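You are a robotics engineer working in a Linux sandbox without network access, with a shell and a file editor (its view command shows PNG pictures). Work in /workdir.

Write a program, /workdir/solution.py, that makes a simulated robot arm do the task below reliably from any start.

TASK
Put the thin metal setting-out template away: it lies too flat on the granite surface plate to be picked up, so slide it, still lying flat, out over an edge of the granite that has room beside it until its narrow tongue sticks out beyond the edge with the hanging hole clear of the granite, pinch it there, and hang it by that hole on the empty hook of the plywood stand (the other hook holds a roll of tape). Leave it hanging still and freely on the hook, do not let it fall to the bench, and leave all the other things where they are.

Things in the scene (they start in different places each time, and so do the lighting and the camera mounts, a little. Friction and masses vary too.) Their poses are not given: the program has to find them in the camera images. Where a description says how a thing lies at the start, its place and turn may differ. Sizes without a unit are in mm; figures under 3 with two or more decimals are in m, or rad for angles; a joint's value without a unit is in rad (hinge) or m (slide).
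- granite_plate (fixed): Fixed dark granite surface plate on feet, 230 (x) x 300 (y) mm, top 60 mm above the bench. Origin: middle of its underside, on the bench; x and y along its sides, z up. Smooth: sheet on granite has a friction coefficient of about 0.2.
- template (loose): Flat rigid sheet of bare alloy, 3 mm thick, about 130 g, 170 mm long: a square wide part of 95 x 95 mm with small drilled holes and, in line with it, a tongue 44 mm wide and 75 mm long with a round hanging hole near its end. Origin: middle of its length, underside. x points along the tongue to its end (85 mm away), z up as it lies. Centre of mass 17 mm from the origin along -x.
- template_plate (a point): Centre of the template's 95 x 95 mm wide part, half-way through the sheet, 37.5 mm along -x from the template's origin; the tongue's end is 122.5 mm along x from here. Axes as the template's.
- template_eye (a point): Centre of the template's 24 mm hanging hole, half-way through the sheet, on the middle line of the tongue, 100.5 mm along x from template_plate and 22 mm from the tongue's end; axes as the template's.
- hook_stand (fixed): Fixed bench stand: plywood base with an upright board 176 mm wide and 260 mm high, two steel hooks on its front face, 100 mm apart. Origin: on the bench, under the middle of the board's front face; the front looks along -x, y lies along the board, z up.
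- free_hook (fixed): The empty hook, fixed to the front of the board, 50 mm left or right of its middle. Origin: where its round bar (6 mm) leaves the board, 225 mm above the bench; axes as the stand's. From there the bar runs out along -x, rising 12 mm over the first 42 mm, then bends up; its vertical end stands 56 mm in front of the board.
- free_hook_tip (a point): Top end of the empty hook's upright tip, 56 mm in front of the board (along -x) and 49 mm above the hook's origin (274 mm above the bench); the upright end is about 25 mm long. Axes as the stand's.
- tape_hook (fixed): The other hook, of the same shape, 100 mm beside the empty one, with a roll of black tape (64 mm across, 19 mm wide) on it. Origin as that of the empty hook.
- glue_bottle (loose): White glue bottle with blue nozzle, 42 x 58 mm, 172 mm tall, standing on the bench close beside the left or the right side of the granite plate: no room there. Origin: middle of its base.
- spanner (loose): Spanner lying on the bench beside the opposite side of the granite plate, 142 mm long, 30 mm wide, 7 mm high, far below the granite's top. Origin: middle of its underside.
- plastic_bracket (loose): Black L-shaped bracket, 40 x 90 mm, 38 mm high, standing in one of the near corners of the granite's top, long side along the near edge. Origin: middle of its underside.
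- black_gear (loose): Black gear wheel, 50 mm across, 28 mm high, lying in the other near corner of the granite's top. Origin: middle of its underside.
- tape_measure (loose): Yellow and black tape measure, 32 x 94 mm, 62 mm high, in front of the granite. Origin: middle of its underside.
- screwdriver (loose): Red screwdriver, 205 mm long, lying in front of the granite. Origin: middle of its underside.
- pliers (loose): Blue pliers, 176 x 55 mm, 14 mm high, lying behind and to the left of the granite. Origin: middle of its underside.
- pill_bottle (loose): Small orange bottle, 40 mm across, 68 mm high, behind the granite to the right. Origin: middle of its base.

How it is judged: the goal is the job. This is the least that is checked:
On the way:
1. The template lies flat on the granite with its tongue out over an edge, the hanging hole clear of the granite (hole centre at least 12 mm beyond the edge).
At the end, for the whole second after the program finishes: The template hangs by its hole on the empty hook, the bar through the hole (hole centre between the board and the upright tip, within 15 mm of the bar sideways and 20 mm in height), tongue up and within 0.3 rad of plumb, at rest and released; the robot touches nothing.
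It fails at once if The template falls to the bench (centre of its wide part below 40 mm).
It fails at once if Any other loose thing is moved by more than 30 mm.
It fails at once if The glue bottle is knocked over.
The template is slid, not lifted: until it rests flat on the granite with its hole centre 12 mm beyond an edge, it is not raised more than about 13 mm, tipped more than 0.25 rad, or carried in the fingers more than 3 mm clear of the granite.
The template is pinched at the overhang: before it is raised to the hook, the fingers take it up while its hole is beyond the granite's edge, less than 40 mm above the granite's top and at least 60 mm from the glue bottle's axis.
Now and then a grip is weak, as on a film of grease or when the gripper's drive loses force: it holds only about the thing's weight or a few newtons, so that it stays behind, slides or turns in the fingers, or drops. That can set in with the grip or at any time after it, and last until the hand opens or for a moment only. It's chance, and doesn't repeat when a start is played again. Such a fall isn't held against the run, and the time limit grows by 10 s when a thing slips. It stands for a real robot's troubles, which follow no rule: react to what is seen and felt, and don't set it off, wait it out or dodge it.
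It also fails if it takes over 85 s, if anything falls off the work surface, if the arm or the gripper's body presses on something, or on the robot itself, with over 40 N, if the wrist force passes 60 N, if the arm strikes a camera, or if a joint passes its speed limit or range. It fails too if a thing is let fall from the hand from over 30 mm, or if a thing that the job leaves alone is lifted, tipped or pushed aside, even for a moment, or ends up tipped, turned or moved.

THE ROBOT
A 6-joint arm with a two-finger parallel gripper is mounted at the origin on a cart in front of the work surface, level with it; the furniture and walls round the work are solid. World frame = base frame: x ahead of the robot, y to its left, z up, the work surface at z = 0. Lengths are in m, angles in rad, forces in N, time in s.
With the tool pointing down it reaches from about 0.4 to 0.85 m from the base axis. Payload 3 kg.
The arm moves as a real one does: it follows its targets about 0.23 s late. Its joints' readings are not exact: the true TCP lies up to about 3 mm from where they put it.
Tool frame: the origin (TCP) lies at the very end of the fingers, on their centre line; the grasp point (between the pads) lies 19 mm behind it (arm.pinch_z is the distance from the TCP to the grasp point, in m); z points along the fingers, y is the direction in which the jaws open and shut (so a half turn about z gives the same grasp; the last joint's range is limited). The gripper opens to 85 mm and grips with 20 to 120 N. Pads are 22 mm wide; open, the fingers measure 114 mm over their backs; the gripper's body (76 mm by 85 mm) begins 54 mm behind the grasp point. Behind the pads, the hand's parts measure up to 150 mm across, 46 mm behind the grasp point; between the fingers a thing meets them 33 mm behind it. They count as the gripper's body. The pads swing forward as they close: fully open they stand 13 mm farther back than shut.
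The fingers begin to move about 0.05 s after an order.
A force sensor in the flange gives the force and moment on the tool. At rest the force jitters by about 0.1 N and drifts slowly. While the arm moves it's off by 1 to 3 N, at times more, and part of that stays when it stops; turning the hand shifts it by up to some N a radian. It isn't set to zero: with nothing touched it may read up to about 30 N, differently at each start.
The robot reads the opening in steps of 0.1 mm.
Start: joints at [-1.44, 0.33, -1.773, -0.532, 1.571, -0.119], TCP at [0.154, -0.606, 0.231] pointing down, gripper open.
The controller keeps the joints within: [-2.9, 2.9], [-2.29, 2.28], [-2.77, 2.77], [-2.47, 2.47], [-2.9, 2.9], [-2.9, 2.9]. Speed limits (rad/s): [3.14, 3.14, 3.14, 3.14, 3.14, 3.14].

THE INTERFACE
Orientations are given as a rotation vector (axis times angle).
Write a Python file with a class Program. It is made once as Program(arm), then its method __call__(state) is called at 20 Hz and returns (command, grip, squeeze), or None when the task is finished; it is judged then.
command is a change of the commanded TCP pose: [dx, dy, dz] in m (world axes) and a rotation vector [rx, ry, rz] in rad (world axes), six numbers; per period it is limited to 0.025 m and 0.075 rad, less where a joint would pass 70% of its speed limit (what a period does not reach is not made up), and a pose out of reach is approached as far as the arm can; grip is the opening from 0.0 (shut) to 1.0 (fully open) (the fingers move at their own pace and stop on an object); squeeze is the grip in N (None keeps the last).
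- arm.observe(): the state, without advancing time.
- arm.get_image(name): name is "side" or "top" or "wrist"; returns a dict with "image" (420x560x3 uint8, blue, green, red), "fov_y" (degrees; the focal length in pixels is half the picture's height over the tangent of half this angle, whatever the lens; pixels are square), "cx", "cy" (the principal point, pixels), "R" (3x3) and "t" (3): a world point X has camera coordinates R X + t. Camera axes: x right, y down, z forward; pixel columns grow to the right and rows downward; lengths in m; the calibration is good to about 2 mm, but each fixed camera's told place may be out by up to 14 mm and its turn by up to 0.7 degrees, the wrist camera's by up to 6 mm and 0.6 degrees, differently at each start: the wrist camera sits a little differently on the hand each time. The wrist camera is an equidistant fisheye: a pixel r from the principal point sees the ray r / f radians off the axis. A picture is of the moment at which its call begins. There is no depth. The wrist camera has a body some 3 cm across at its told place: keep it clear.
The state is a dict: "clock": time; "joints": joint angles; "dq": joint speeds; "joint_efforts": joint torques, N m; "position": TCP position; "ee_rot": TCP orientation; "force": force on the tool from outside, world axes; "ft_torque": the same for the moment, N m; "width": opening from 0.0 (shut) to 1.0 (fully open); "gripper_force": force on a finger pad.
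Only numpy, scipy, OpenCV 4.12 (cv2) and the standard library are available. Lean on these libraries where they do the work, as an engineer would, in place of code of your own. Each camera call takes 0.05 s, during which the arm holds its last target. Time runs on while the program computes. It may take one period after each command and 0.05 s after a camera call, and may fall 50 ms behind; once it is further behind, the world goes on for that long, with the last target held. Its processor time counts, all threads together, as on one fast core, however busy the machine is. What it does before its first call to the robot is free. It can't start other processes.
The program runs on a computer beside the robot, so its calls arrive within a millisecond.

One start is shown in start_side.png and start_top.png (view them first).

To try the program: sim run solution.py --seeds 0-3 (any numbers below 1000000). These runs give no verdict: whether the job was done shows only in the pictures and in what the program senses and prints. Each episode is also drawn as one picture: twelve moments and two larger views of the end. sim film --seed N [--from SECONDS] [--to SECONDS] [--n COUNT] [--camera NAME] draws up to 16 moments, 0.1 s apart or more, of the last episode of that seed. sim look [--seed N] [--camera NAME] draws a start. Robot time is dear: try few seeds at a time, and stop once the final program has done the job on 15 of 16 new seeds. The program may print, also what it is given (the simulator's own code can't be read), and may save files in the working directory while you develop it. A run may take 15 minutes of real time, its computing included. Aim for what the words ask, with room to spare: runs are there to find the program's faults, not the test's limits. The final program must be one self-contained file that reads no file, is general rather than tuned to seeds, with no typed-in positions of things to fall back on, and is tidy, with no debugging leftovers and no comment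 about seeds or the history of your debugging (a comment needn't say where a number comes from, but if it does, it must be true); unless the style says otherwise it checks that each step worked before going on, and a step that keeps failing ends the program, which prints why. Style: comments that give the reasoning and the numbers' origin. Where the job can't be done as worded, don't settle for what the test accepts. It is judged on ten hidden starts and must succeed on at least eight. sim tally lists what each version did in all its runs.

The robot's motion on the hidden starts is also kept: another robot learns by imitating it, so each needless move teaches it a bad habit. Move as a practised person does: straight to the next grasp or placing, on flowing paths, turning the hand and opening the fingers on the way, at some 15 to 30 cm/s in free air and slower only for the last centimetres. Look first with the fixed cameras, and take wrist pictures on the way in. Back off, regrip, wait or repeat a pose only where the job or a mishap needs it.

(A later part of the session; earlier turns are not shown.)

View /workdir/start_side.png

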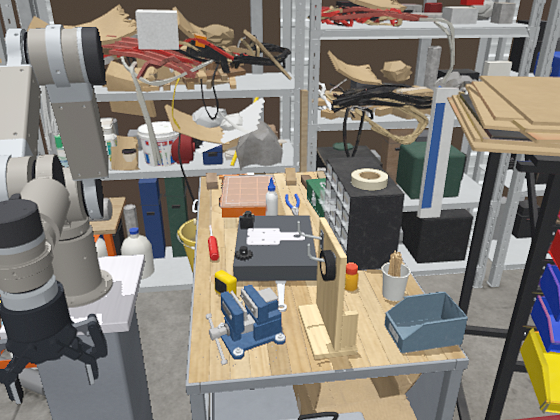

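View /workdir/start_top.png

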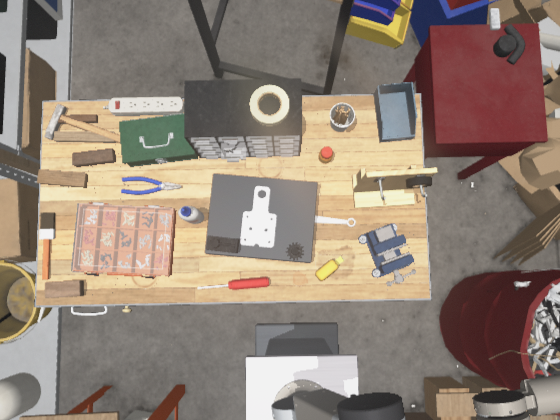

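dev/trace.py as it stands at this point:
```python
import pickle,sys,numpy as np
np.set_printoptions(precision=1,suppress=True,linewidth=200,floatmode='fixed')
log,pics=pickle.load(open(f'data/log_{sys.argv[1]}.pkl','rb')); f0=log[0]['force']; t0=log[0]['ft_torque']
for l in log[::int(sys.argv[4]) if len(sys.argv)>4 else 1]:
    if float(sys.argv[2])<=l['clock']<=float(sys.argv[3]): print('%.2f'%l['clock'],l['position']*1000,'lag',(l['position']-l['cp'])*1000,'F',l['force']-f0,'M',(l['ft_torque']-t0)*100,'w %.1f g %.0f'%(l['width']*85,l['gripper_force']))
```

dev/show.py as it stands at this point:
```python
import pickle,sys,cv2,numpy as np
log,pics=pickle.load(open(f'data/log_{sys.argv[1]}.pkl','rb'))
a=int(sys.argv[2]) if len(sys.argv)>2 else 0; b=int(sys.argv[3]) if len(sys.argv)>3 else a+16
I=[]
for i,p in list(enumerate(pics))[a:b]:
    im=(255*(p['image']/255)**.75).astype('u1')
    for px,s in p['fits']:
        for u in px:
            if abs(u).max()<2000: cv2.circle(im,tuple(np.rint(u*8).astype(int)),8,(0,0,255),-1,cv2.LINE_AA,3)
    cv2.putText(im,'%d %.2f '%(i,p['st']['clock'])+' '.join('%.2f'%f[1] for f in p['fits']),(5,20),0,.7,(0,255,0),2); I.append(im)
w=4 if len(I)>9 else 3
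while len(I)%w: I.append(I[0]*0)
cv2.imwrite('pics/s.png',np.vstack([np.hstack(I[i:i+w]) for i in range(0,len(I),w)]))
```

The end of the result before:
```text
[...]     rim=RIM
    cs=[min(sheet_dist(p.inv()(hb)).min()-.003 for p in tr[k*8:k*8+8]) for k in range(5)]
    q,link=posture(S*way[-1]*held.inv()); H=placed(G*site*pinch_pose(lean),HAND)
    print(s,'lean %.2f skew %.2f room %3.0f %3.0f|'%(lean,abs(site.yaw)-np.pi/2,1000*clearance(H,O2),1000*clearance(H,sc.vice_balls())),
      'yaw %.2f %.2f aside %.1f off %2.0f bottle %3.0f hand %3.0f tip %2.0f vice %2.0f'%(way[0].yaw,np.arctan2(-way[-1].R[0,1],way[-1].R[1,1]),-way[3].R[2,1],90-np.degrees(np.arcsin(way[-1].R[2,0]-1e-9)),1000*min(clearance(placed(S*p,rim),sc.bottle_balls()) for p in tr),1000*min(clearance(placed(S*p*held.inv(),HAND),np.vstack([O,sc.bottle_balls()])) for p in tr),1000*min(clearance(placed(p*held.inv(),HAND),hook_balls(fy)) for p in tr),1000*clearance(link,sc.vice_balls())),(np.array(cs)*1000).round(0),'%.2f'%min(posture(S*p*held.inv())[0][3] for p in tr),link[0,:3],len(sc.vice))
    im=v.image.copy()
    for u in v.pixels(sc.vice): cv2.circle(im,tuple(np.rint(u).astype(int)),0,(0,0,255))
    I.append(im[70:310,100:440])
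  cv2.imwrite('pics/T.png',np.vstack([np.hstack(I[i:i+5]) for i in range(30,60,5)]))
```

```bash
cd /workdir && cat dev/t4.py; python3 dev/trace.py 5 9 18 2 | cut -c1-170; OMP_NUM_THREADS=1 python3 dev/t3.py | cut -c1-170
```

```bash
cd /workdir && python3 dev/show.py 5 12 28
```

View /workdir/pics/s.png

```text
import pickle,sys
exec("".join(open('dev/'+f).read() for f in ('p0_head.py','p1_vision.py','p2_plan.py')))
np.set_printoptions(precision=1,suppress=True,linewidth=200)
log,pics=pickle.load(open(f'data/log_{sys.argv[1]}.pkl','rb'))
H=lambda p:Pose(p['st']['position'],turn(p['st']['ee_rot']))
m,_=mount_error(View(pics[0],True),H(pics[0])); V=lambda p:View(p,True,H(p).R@m)
sc=Scene(View(pics[1])); G,s=fit_flat([V(pics[2])],granite_outline,sc.granite,.03,.05,.004); sc.correct(G); print(s)
held=pinch_pose(float(sys.argv[2])).inv()
for p in pics[9:16]:
    pv=held(PINCH_AT*X); q,s=fit([V(p)],held_outline,lambda q:H(p)*Pose(pv+(q[0],q[3],q[1]),turn((0,q[2],q[4])))*Pose(-pv)*held,(.003,.003,.06,.002,.02),4); print('held',q*1000,s)
S,s=fit_flat([V(pics[14])],partial(stand_outline,sc.free_y),sc.stand,.012,.05,.003); print(S.p*1000,s)
for vs in ([14],[15],[14,15]):
    S2,s=fit_flat([V(pics[i]) for i in vs],partial(hook_outline,sc.free_y),S,.004,.01,.002); print(vs,S2((-.056,sc.free_y,.274))*1000,s)
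for p in pics[17:]:
    def place(q):
        x=-.027+q[0]; return S2*Pose((x,sc.free_y+q[4],.225-x*12/42-.009+q[5]),turn(q[3]*X)@turn(q[2]*Z)@turn(-(np.pi/2+q[1])*Y))*Pose(-EYE*X)
    q,s=fit([V(p)],template_outline,place,(.018,.2,.3,.05,.003,.003)); print('%.2f'%p['st']['clock'],q*1000,'%.2f'%s,place(q)(MASS_CENTRE*X)*1000)
9.05 [ 541.6 -103.3   62.3] lag [ 0.8  3.2 12.1] F [ 1.1 -2.7  1.3] M [-24.9  -7.4 -21.5] w 62.0 g 0
9.15 [ 540.6 -104.6   56.7] lag [-0.2  2.0  6.6] F [ 1.0 -2.5  1.8] M [-21.1  -6.3 -20.7] w 62.0 g 0
9.25 [ 541.9 -106.4   54.4] lag [1.1 0.2 4.3] F [ 0.9 -2.7  1.5] M [-23.2  -5.9 -21.0] w 62.0 g 0
9.35 [ 542.6 -107.3   53.3] lag [ 1.8 -0.8  3.1] F [ 1.2 -2.8  1.7] M [-23.0  -3.2 -20.7] w 62.0 g 0
9.45 [ 542.7 -107.6   52.6] lag [ 1.8 -1.1  2.4] F [ 0.7 -2.8  0.8] M [-26.7  -3.9 -21.2] w 62.0 g 0
9.55 [ 541.8 -107.2   51.6] lag [ 1.0 -0.7  1.5] F [ 0.7 -2.9  0.7] M [-27.9  -2.7 -21.7] w 62.0 g 0
9.65 [ 541.4 -107.1   51.2] lag [ 0.6 -0.5  1.1] F [ 1.5 -2.8  1.4] M [-23.6  -6.3 -22.8] w 48.9 g 0
9.75 [ 541.4 -107.0   51.2] lag [ 0.6 -0.4 -3.6] F [ 0.5 -3.1  4.3] M [ 12.4   5.8 -15.6] w 42.0 g 50
9.85 [ 541.4 -107.0   51.2] lag [  0.6  -0.4 -14.4] F [ 1.9 -2.9  4.8] M [ 11.3 -11.5 -29.8] w 42.0 g 50
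9.95 [ 541.1 -106.8   51.9] lag [  0.3  -0.3 -30.7] F [ 1.5 -2.9 -1.3] M [-49.4  -6.5 -25.8] w 41.9 g 51
10.05 [ 538.7 -105.4   57.8] lag [  1.2   1.8 -50.7] F [ 1.0 -2.8 -1.1] M [-50.1  -3.1 -22.6] w 41.9 g 51
10.20 [ 537.4 -104.7   75.5] lag [  7.5   4.2 -47.0] F [ 1.2 -2.6 -1.7] M [-48.7  -5.6 -24.1] w 41.9 g 51
10.30 [ 536.2 -104.3   91.4] lag [ 18.2   7.1 -42.6] F [ 1.4 -2.8 -1.8] M [-47.2  -7.3 -27.4] w 41.9 g 51
10.40 [ 531.2 -105.5  106.7] lag [ 27.9   9.0 -39.4] F [ 0.6 -2.7 -1.2] M [-47.9  -4.8 -20.5] w 41.9 g 51
10.55 [ 518.6 -108.0  125.1] lag [ 31.8   9.9 -34.6] F [ 1.2 -2.8 -0.9] M [-45.3 -11.5 -16.0] w 41.9 g 51
10.65 [ 509.0 -110.7  136.3] lag [ 36.6  10.3 -35.4] F [ 1.1 -1.9 -2.1] M [-44.1 -12.1 -10.0] w 41.9 g 51
10.75 [ 498.5 -115.3  150.7] lag [ 37.4   8.9 -33.3] F [ 1.5 -2.2 -0.6] M [-43.1 -15.7  -0.9] w 41.9 g 51
10.90 [ 479.7 -119.9  167.5] lag [ 22.0   7.8 -30.1] F [-0.6 -2.1 -0.4] M [-32.6 -18.7  11.3] w 41.9 g 51
11.00 [ 470.1 -123.8  177.4] lag [  5.9   7.4 -33.7] F [ 0.4 -2.3 -1.5] M [-40.8 -17.7  15.1] w 41.9 g 51
11.10 [ 463.6 -128.3  188.0] lag [ -9.0   5.8 -34.8] F [ 0.5 -2.5 -0.6] M [-33.3 -21.0  21.9] w 41.9 g 51
11.25 [ 463.3 -132.1  202.8] lag [-19.2   5.6 -33.8] F [-0.0 -1.8 -0.5] M [-27.8 -23.9  33.1] w 41.9 g 51
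11.35 [ 467.8 -134.8  212.7] lag [-24.5   6.4 -37.7] F [ 0.2 -2.2 -2.0] M [-30.9 -28.5  37.2] w 41.9 g 51
11.45 [ 473.9 -137.5  223.1] lag [-28.0   7.1 -40.7] F [-1.0 -2.6 -0.9] M [-26.9 -25.7  45.5] w 41.9 g 51
11.55 [ 480.7 -140.1  234.0] lag [-31.7   8.8 -42.0] F [-0.4 -2.8 -1.0] M [-17.9 -24.7  52.6] w 41.9 g 51
11.70 [ 493.6 -145.1  251.7] lag [-28.6   8.9 -29.5] F [-0.7 -1.8 -0.6] M [-12.3 -24.1  55.8] w 41.9 g 51
11.80 [ 501.9 -148.6  261.5] lag [-28.0  10.5 -18.3] F [-1.8 -2.7 -1.5] M [-10.5 -20.9  63.8] w 41.9 g 51
11.90 [ 510.9 -152.8  271.6] lag [-30.7  14.1  -4.3] F [-0.7 -2.9 -0.3] M [ -8.6 -21.3  61.7] w 41.9 g 51
12.05 [ 522.7 -159.5  275.8] lag [-26.9  12.8   2.8] F [-1.5 -1.9 -1.0] M [ -7.3 -12.7  67.0] w 41.9 g 51
12.15 [ 532.3 -164.5  276.0] lag [-25.4  13.4   6.1] F [-1.3 -2.8  0.1] M [-10.4 -14.2  68.3] w 41.9 g 51
12.25 [ 541.9 -169.4  274.3] lag [-24.0  14.1   7.6] F [-0.8 -3.0 -0.3] M [-10.1 -13.7  69.5] w 41.9 g 51
12.40 [ 555.5 -175.8  270.5] lag [-18.3  13.5   8.2] F [-0.0 -3.3 -0.5] M [-14.2 -23.4  66.3] w 41.9 g 51
12.50 [ 563.2 -179.4  268.0] lag [-12.5  11.6   7.1] F [-0.9 -2.8 -0.9] M [ -9.5 -16.1  66.3] w 41.9 g 51
12.60 [ 569.7 -182.6  265.1] lag [-5.9  8.5  4.6] F [-0.4 -2.5 -0.2] M [ -6.2 -15.9  68.2] w 41.9 g 51
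12.70 [ 573.2 -186.1  262.9] lag [-2.3  5.0  2.5] F [-0.7 -2.5 -1.2] M [ -7.1 -16.4  67.8] w 41.9 g 51
12.80 [ 574.8 -188.5  261.8] lag [-0.8  2.6  2.8] F [-0.8 -2.7  0.0] M [ -5.9 -11.3  65.6] w 41.9 g 51
12.90 [ 575.4 -189.9  261.2] lag [-0.2  1.2  5.6] F [-0.7 -2.3 -1.1] M [ -8.6 -19.1  64.3] w 41.9 g 51
13.00 [ 575.9 -190.8  260.6] lag [ 0.3  0.3 10.2] F [-0.9 -2.7 -1.2] M [ -8.0 -16.9  65.0] w 41.9 g 51
13.10 [ 577.5 -191.8  260.3] lag [ 1.9 -0.8 15.8] F [-1.4 -2.1 -1.6] M [-10.0 -16.1  65.4] w 41.9 g 51
13.20 [ 578.0 -192.3  257.2] lag [ 1.4 -3.2 18.5] F [-0.0 -2.0 -1.4] M [ -9.0 -21.1  62.4] w 41.9 g 51
13.30 [ 577.1 -191.9  250.7] lag [-0.4 -3.0 17.9] F [-0.5 -2.2 -0.7] M [ -6.2 -19.9  64.6] w 41.9 g 51
13.40 [ 576.5 -192.2  244.3] lag [-2.4 -3.5 17.5] F [-1.3 -2.6 -0.3] M [-10.6 -10.4  67.6] w 41.9 g 51
13.50 [ 577.3 -191.4  238.2] lag [-3.8 -3.0 17.3] F [-0.8 -2.7 -0.6] M [ -9.7 -14.7  64.7] w 41.9 g 51
13.60 [ 578.8 -191.0  232.1] lag [-5.5 -3.0 16.1] F [-0.8 -1.9 -0.5] M [ -8.1 -12.8  60.2] w 41.9 g 51
13.70 [ 580.8 -190.8  226.0] lag [-7.7 -3.1 14.2] F [-1.0 -2.2 -1.6] M [-11.8  -6.8  58.9] w 41.9 g 51
13.80 [ 583.7 -190.6  220.4] lag [-9.8 -3.2 12.0] F [-1.3 -2.7 -1.1] M [-16.4   0.3  56.8] w 41.9 g 51
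13.90 [ 587.4 -190.4  215.5] lag [-11.0  -3.4  10.7] F [-1.5 -2.8 -1.0] M [-24.9  11.4  52.0] w 41.9 g 51
14.00 [ 591.8 -190.1  211.3] lag [-11.2  -3.5   9.3] F [-1.6 -2.5 -0.4] M [-19.1  18.0  47.8] w 41.9 g 51
14.10 [ 596.6 -189.8  207.5] lag [-10.7  -3.6   7.6] F [-3.2 -1.6 -1.5] M [-19.9  30.4  44.7] w 41.9 g 51
14.20 [ 601.3 -189.5  204.2] lag [-9.9 -3.7  5.6] F [-2.1 -3.1 -1.9] M [-32.0  35.0  40.1] w 41.9 g 51
14.30 [ 605.8 -189.2  201.7] lag [-9.1 -3.9  4.1] F [-2.2 -3.1 -2.9] M [-36.9  42.8  35.5] w 41.9 g 51
14.40 [ 610.0 -188.8  199.9] lag [-8.7 -4.0  3.3] F [-2.6 -3.7 -1.6] M [-37.4  53.2  33.3] w 41.9 g 51
14.50 [ 614.0 -188.5  198.7] lag [-11.2  -2.2  -0.7] F [-3.3 -3.6 -2.2] M [-37.3  59.9  27.9] w 41.9 g 51
14.60 [ 618.7 -188.5  198.6] lag [-9.6 -2.8  0.7] F [-3.1 -3.4 -3.2] M [-36.5  68.7  22.7] w 41.9 g 51
14.70 [ 622.8 -188.4  198.1] lag [-8.3 -3.1  1.9] F [-3.1 -3.9 -2.7] M [-43.4  70.7  16.0] w 41.9 g 51
14.80 [ 625.2 -187.3  195.4] lag [-8.5 -2.6  1.1] F [-3.7 -3.5 -3.5] M [-38.1  85.5  15.8] w 41.9 g 51
14.90 [ 628.6 -187.1  194.6] lag [-4.4 -2.3  5.8] F [-3.7 -4.1 -4.3] M [-42.3  91.1   8.6] w 41.9 g 51
15.00 [ 630.9 -186.8  192.4] lag [-3.3 -2.2  4.3] F [-3.0 -3.3 -3.9] M [-39.7  95.3   3.8] w 41.9 g 51
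15.10 [ 631.9 -186.5  189.5] lag [-2.5 -1.9  1.5] F [-3.8 -2.9 -5.0] M [-42.2 104.4   3.5] w 41.9 g 51
15.20 [ 632.5 -185.9  187.8] lag [-1.9 -1.4 -0.2] F [-3.4 -4.0  0.1] M [-28.7  34.1  -9.4] w 41.9 g 51
15.30 [ 632.9 -185.4  187.7] lag [-1.5 -0.8 -0.2] F [-0.5 -4.5  2.9] M [-20.2 -29.5 -22.3] w 41.9 g 51
15.45 [ 633.0 -185.1  187.0] lag [-0.4 -0.3 -1.6] F [-3.7 -3.6 -3.7] M [-35.1  90.4  -1.7] w 47.8 g 0
15.55 [ 633.2 -185.0  186.8] lag [ 4.9  0.8 -5.3] F [-3.5 -3.4 -3.3] M [-35.4  88.4  -3.1] w 61.4 g 0
15.65 [ 633.0 -185.3  187.8] lag [ 13.9   2.2 -10.5] F [-3.0 -3.5 -3.5] M [-36.6  83.9  -2.8] w 62.0 g 0
15.75 [ 630.5 -186.5  188.6] lag [ 23.7   3.4 -18.0] F [-3.3 -3.2 -4.1] M [-34.9  89.6  -1.9] w 62.0 g 0
15.85 [ 623.5 -187.6  193.4] lag [ 32.1   5.3 -23.6] F [-2.2 -3.5 -4.2] M [-35.1  86.1  -2.4] w 62.0 g 0
16.00 [ 609.9 -190.5  203.2] lag [ 23.6   3.3 -17.2] F [-3.2 -4.2 -3.8] M [-39.3  87.7  -4.8] w 62.0 g 0
16.15 [ 596.5 -193.2  212.5] lag [11.2  0.8 -8.6] F [-3.4 -4.6 -3.2] M [-40.1  87.8  -7.1] w 62.0 g 0
16.25 [ 590.8 -194.0  216.7] lag [ 5.5  0.0 -4.4] F [-3.3 -4.3 -4.1] M [-41.9  87.4  -5.6] w 62.0 g 0
16.40 [ 587.0 -194.4  220.0] lag [ 1.7 -0.3 -1.1] F [-3.0 -3.9 -4.1] M [-39.8  86.3  -6.0] w 62.0 g 0
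16.55 [ 585.8 -194.4  221.1] lag [ 0.5 -0.3 -0.0] F [-2.6 -3.7 -3.7] M [-37.7  82.8  -6.9] w 62.0 g 0
16.65 [ 585.5 -194.3  221.4] lag [ 0.2 -0.3  0.3] F [-2.7 -2.7 -3.3] M [-32.0  84.1  -2.4] w 62.0 g 0
16.80 [ 585.4 -194.3  221.6] lag [ 0.1 -0.2  0.5] F [-3.0 -3.4 -3.2] M [-35.6  84.5  -2.7] w 62.0 g 0
16.95 [ 585.3 -194.3  221.6] lag [ 0.1 -0.2  0.5] F [-3.3 -3.4 -3.1] M [-33.2  85.0  -5.0] w 62.0 g 0
17.05 [ 585.3 -194.3  221.7] lag [ 0.0 -0.2  0.6] F [-3.2 -3.5 -3.2] M [-36.4  86.9  -3.4] w 62.0 g 0
17.20 [ 585.3 -194.3  221.7] lag [ 0.0 -0.2  0.6] F [-3.4 -3.4 -3.0] M [-34.2  86.4  -1.8] w 62.0 g 0
17.35 [ 585.3 -194.3  221.7] lag [ 0.0 -0.2  0.6] F [-3.4 -3.4 -3.3] M [-33.8  86.3  -3.0] w 62.0 g 0
17.45 [ 585.3 -194.3  221.7] lag [ 0.0 -0.2  0.6] F [-3.3 -3.4 -3.2] M [-34.7  86.2  -2.9] w 62.0 g 0
17.60 [ 585.3 -194.3  221.7] lag [ 0.0 -0.2  0.6] F [-3.2 -3.4 -3.2] M [-35.2  86.0  -3.5] w 62.0 g 0
17.75 [ 585.3 -194.3  221.7] lag [ 0.0 -0.2  0.6] F [-3.1 -3.3 -3.5] M [-35.1  86.0  -3.3] w 62.0 g 0
17.85 [ 585.3 -194.3  221.7] lag [ 0.0 -0.2  0.6] F [-3.3 -3.4 -2.9] M [-35.1  86.5  -2.1] w 62.0 g 0
18.00 [ 585.3 -194.3  221.7] lag [ 0.0 -0.2  0.6] F [-3.4 -3.4 -3.4] M [-33.9  87.1  -2.8] w 62.0 g 0
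0 lean 0.58 skew 0.00 room 391 431| yaw 0.20 0.20 aside 0.1 off  0 bottle  26 hand  14 tip  5 vice 71 [7. 6. 6. 8. 1.] -2.30 [ 0.28 -0.14  0.16] 158
1 lean 0.58 skew 0.00 room  33  51| yaw 0.20 0.20 aside -0.0 off  2 bottle 384 hand  15 tip  5 vice 73 [7. 6. 6. 8. 2.] -2.36 [ 0.33 -0.09  0.15] 143
2 lean 0.26 skew 0.24 room  52  19| yaw 0.20 0.20 aside -0.0 off 21 bottle 495 hand  23 tip 20 vice 26 [7. 6. 6. 8. 2.] -1.93 [ 0.34 -0.23  0.17] 145
3 lean 0.18 skew 0.24 room  20  56| yaw 0.20 0.20 aside -0.0 off 14 bottle 491 hand  20 tip 27 vice 22 [7. 6. 6. 8. 2.] -2.21 [ 0.31 -0.21  0.12] 150
4 lean 0.42 skew 0.08 room  27  21| yaw 0.20 0.20 aside -0.0 off 14 bottle 374 hand  20 tip 14 vice 107 [7. 6. 6. 8. 2.] -2.40 [ 0.27 -0.09  0.17] 152
5 lean 0.58 skew 0.00 room  23  23| yaw 0.20 0.20 aside -0.0 off  0 bottle 376 hand  14 tip  5 vice 61 [7. 6. 6. 8. 1.] -2.33 [ 0.32 -0.13  0.14] 142
6 lean 0.58 skew 0.00 room 368 421| yaw 0.00 -0.00 aside -0.0 off  0 bottle  73 hand  20 tip  5 vice 21 [7. 6. 6. 8. 1.] -2.18 [ 0.34 -0.2   0.14] 131
7 lean 0.58 skew 0.00 room 408 433| yaw 0.00 -0.00 aside -0.0 off  0 bottle  18 hand  20 tip  5 vice 63 [7. 6. 6. 8. 1.] -2.39 [ 0.31 -0.14  0.14] 134
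8 lean 0.58 skew 0.00 room  29  48| yaw 0.20 0.20 aside -0.0 off  2 bottle 491 hand  14 tip  5 vice 22 [7. 6. 6. 8. 2.] -2.02 [ 0.34 -0.2   0.17] 142
9 lean 0.58 skew 0.08 room  18  48| yaw 0.00 -0.00 aside -0.0 off  0 bottle 434 hand  20 tip  5 vice 38 [7. 6. 6. 8. 1.] -2.27 [ 0.35 -0.15  0.14] 138
10 lean 0.58 skew 0.00 room 415 430| yaw 0.20 0.20 aside -0.0 off  0 bottle  23 hand  14 tip  5 vice 42 [7. 6. 6. 8. 1.] -2.29 [ 0.32 -0.15  0.14] 149
11 lean 0.58 skew 0.00 room  27  31| yaw 0.00 -0.00 aside -0.0 off  0 bottle 423 hand  20 tip  5 vice 46 [7. 6. 6. 8. 1.] -2.40 [ 0.32 -0.13  0.13] 148
100 lean 0.58 skew 0.00 room 367 392| yaw 0.35 0.20 aside 0.3 off  0 bottle  24 hand  14 tip  4 vice 38 [7. 6. 7. 8. 1.] -2.32 [ 0.33 -0.13  0.14] 125
101 lean 0.58 skew 0.00 room 377 401| yaw 0.35 0.20 aside 0.1 off  0 bottle  22 hand  14 tip  5 vice 50 [7. 6. 6. 8. 1.] -2.25 [ 0.3  -0.14  0.16] 131
102 lean 0.58 skew 0.00 room 376 439| yaw 0.35 -0.00 aside 0.2 off  0 bottle  21 hand  19 tip  4 vice 80 [7. 6. 7. 8. 1.] -2.35 [ 0.34 -0.13  0.13] 142
103 lean 0.58 skew 0.00 room  30  38| yaw 0.20 0.20 aside -0.0 off  2 bottle 508 hand  14 tip  5 vice 19 [7. 6. 6. 8. 2.] -2.10 [ 0.32 -0.19  0.17] 145
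104 lean 0.58 skew 0.16 room  24  20| yaw 0.00 -0.00 aside -0.0 off  2 bottle 465 hand  21 tip  5 vice 20 [7. 6. 6. 8. 2.] -2.12 [ 0.35 -0.2   0.15] 165
105 lean 0.58 skew 0.00 room 397 436| yaw 0.35 -0.00 aside 0.1 off  0 bottle  23 hand  18 tip  5 vice 59 [7. 6. 6. 8. 1.] -2.31 [ 0.37 -0.13  0.13] 135
106 lean 0.58 skew 0.00 room 384 382| yaw 0.35 0.20 aside 0.1 off  0 bottle  19 hand  14 tip  5 vice 42 [7. 6. 6. 8. 1.] -2.23 [ 0.3  -0.15  0.16] 162
107 lean 0.58 skew 0.24 room  32  26| yaw 0.20 0.20 aside -0.0 off  0 bottle 385 hand  14 tip  5 vice 51 [7. 6. 6. 8. 1.] -2.30 [ 0.33 -0.15  0.14] 146
108 lean 0.58 skew 0.00 room  34  23| yaw 0.00 -0.00 aside -0.0 off  0 bottle 390 hand  20 tip  5 vice 69 [7. 6. 6. 8. 1.] -2.40 [ 0.33 -0.13  0.13] 147
109 lean 0.58 skew 0.00 room 424 456| yaw 0.20 0.20 aside -0.0 off  0 bottle 123 hand  13 tip  5 vice 56 [7. 6. 6. 8. 1.] -2.23 [ 0.26 -0.2   0.16] 144
110 lean 0.58 skew 0.00 room 400 430| yaw 0.00 -0.00 aside -0.0 off  0 bottle  98 hand  20 tip  5 vice 27 [7. 6. 6. 8. 1.] -2.39 [ 0.28 -0.18  0.14] 142
111 lean 0.58 skew 0.16 room  29  20| yaw 0.20 0.20 aside -0.0 off  2 bottle 483 hand  14 tip  5 vice 18 [7. 6. 6. 8. 2.] -1.91 [ 0.34 -0.25  0.17] 143
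112 lean 0.58 skew 0.08 room  28  22| yaw 0.20 0.20 aside -0.0 off  2 bottle 463 hand  14 tip  5 vice 19 [7. 6. 6. 8. 2.] -2.02 [ 0.34 -0.21  0.17] 140
113 lean 0.54 skew 0.16 room  26  18| yaw 0.20 0.20 aside -0.0 off  7 bottle 350 hand  17 tip  7 vice 100 [7. 6. 6. 8. 2.] -2.35 [ 0.3  -0.09  0.16] 123
114 lean 0.58 skew 0.00 room  28  28| yaw 0.00 -0.00 aside -0.0 off  0 bottle 434 hand  20 tip  5 vice 54 [7. 6. 6. 8. 1.] -2.37 [ 0.33 -0.13  0.13] 148
115 lean 0.58 skew 0.00 room  34  30| yaw 0.20 0.20 aside -0.0 off  0 bottle 389 hand  14 tip  5 vice 66 [7. 6. 6. 8. 1.] -2.35 [ 0.32 -0.12  0.14] 145
116 lean 0.58 skew 0.08 room  21  53| yaw 0.20 0.20 aside -0.0 off  0 bottle 411 hand  14 tip  5 vice 29 [7. 6. 6. 8. 1.] -2.36 [ 0.33 -0.13  0.14] 110
117 lean 0.58 skew 0.16 room  29  26| yaw 0.20 0.20 aside -0.0 off  2 bottle 498 hand  14 tip  5 vice 24 [7. 6. 6. 8. 2.] -2.08 [ 0.32 -0.22  0.16] 160
118 lean 0.58 skew 0.00 room 417 478| yaw 0.20 0.20 aside -0.0 off  0 bottle 121 hand  13 tip  5 vice 67 [7. 6. 6. 8. 1.] -2.35 [ 0.26 -0.17  0.16] 134
119 lean 0.46 skew 0.16 room  26  18| yaw 0.20 0.20 aside -0.0 off  2 bottle 414 hand  15 tip 12 vice 57 [7. 6. 6. 8. 2.] -2.39 [ 0.29 -0.13  0.14] 149
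120 lean 0.58 skew 0.00 room 410 420| yaw 0.20 -0.00 aside -0.0 off  0 bottle  20 hand  20 tip  5 vice 44 [7. 6. 6. 8. 1.] -2.36 [ 0.33 -0.13  0.13] 145
121 lean 0.14 skew 0.16 room  19  19| yaw 0.20 0.20 aside -0.0 off 25 bottle 453 hand  26 tip 25 vice 20 [7. 6. 6. 8. 2.] -2.18 [ 0.32 -0.2   0.15] 135
122 lean 0.58 skew 0.00 room 419 439| yaw 0.00 -0.00 aside -0.0 off  2 bottle 100 hand  21 tip  5 vice 19 [7. 6. 6. 8. 2.] -2.22 [ 0.34 -0.18  0.15] 126
123 lean 0.58 skew 0.00 room  29  24| yaw 0.20 0.20 aside -0.0 off  2 bottle 484 hand  14 tip  5 vice 19 [7. 6. 6. 8. 2.] -2.05 [ 0.34 -0.2   0.16] 137
124 lean 0.58 skew 0.00 room 398 420| yaw 0.20 0.20 aside -0.0 off  0 bottle 124 hand  13 tip  5 vice 30 [7. 6. 6. 8. 1.] -1.81 [ 0.33 -0.25  0.19] 140
125 lean 0.46 skew 0.24 room  23  23| yaw 0.20 0.20 aside -0.0 off  0 bottle 516 hand  13 tip 12 vice 24 [7. 6. 6. 8. 1.] -2.10 [ 0.32 -0.24  0.13] 123
126 lean 0.58 skew 0.16 room  35  28| yaw 0.20 0.20 aside -0.0 off  0 bottle 386 hand  14 tip  5 vice 64 [7. 6. 6. 8. 1.] -2.31 [ 0.33 -0.11  0.14] 135
127 lean 0.58 skew 0.24 room  32  52| yaw 0.20 0.20 aside -0.0 off  0 bottle 479 hand  13 tip  5 vice 20 [7. 6. 6. 8. 1.] -2.08 [ 0.35 -0.2   0.15] 132
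128 lean 0.58 skew 0.08 room  29  38| yaw 0.00 -0.00 aside -0.0 off  0 bottle 355 hand  20 tip  5 vice 71 [7. 6. 6. 8. 1.] -2.38 [ 0.36 -0.09  0.13] 167
129 lean 0.46 skew 0.08 room  27  18| yaw 0.20 0.20 aside -0.0 off  5 bottle 379 hand  16 tip 12 vice 36 [7. 6. 6. 8. 2.] -2.39 [ 0.31 -0.14  0.13] 139
130 lean 0.58 skew 0.00 room 411 417| yaw 0.20 -0.00 aside -0.0 off  0 bottle  21 hand  20 tip  5 vice 40 [7. 6. 6. 8. 1.] -2.33 [ 0.35 -0.14  0.13] 132
131 lean 0.58 skew 0.00 room  39  26| yaw 0.20 0.20 aside -0.0 off  0 bottle 379 hand  14 tip  5 vice 60 [7. 6. 6. 8. 1.] -2.27 [ 0.33 -0.12  0.15] 154
132 lean 0.46 skew 0.24 room  22  60| yaw 0.20 0.20 aside -0.0 off  5 bottle 458 hand  16 tip 12 vice 21 [7. 6. 6. 8. 2.] -2.28 [ 0.33 -0.15  0.14] 145
133 lean 0.54 skew 0.08 room  26  20| yaw 0.20 0.20 aside -0.0 off  0 bottle 425 hand  14 tip  7 vice 51 [7. 6. 6. 8. 1.] -2.23 [ 0.3  -0.15  0.15] 148
134 lean 0.30 skew 0.24 room  21  41| yaw 0.20 0.20 aside -0.0 off 16 bottle 417 hand  21 tip 20 vice 91 [7. 6. 6. 8. 2.] -2.35 [ 0.27 -0.14  0.16] 143
135 lean 0.58 skew 0.00 room  44  26| yaw 0.00 -0.00 aside -0.0 off  0 bottle 387 hand  20 tip  5 vice 57 [7. 6. 6. 8. 1.] -2.39 [ 0.35 -0.12  0.13] 131
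136 lean 0.58 skew 0.00 room 417 436| yaw 0.20 0.20 aside -0.0 off  0 bottle  23 hand  14 tip  5 vice 42 [7. 6. 6. 8. 1.] -2.28 [ 0.32 -0.15  0.14] 131
137 lean 0.54 skew 0.08 room  20  19| yaw 0.20 0.20 aside -0.0 off  0 bottle 518 hand  13 tip  7 vice 34 [7. 6. 6. 8. 1.] -1.83 [ 0.33 -0.25  0.18] 139
138 lean 0.58 skew 0.00 room 358 362| yaw 0.50 -0.00 aside 0.3 off  0 bottle  19 hand  17 tip  3 vice 36 [7. 6. 7. 8. 1.] -2.37 [ 0.32 -0.14  0.13] 134
139 lean 0.58 skew 0.00 room  39  27| yaw 0.00 -0.00 aside -0.0 off  0 bottle 448 hand  20 tip  5 vice 43 [7. 6. 6. 8. 1.] -2.36 [ 0.3  -0.15  0.14] 143
140 lean 0.58 skew 0.08 room  22  19| yaw 0.20 0.20 aside -0.0 off  0 bottle 552 hand  13 tip  5 vice 34 [7. 6. 6. 8. 1.] -1.98 [ 0.31 -0.22  0.17] 165
141 lean 0.54 skew 0.00 room  30  20| yaw 0.20 0.20 aside -0.0 off  2 bottle 492 hand  14 tip  7 vice 21 [7. 6. 6. 8. 2.] -2.18 [ 0.3  -0.19  0.16] 158
142 lean 0.58 skew 0.16 room  26  22| yaw 0.20 0.20 aside -0.0 off  0 bottle 501 hand  13 tip  5 vice 33 [7. 6. 6. 8. 1.] -2.03 [ 0.3  -0.21  0.17] 138
143 lean 0.30 skew 0.24 room  17  14| yaw 0.20 0.20 aside -0.0 off 14 bottle 339 hand  20 tip 20 vice 50 [7. 6. 6. 8. 2.] -2.36 [ 0.34 -0.14  0.13] 144
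144 lean 0.58 skew 0.16 room  20  33| yaw 0.00 -0.00 aside -0.0 off  0 bottle 416 hand  20 tip  5 vice 38 [7. 6. 6. 8. 1.] -2.30 [ 0.34 -0.14  0.14] 121
145 lean 0.58 skew 0.00 room 391 444| yaw 0.35 0.20 aside 0.2 off  0 bottle  21 hand  14 tip  4 vice 62 [7. 6. 7. 8. 1.] -2.40 [ 0.31 -0.11  0.14] 135
146 lean 0.58 skew 0.00 room 427 447| yaw 0.00 -0.00 aside -0.0 off  0 bottle  37 hand  20 tip  5 vice 58 [7. 6. 6. 8. 1.] -2.33 [ 0.31 -0.14  0.14] 144
147 lean 0.58 skew 0.00 room 441 468| yaw 0.00 -0.00 aside -0.0 off  0 bottle 142 hand  20 tip  5 vice 63 [7. 6. 6. 8. 1.] -2.29 [ 0.26 -0.18  0.16] 132
```

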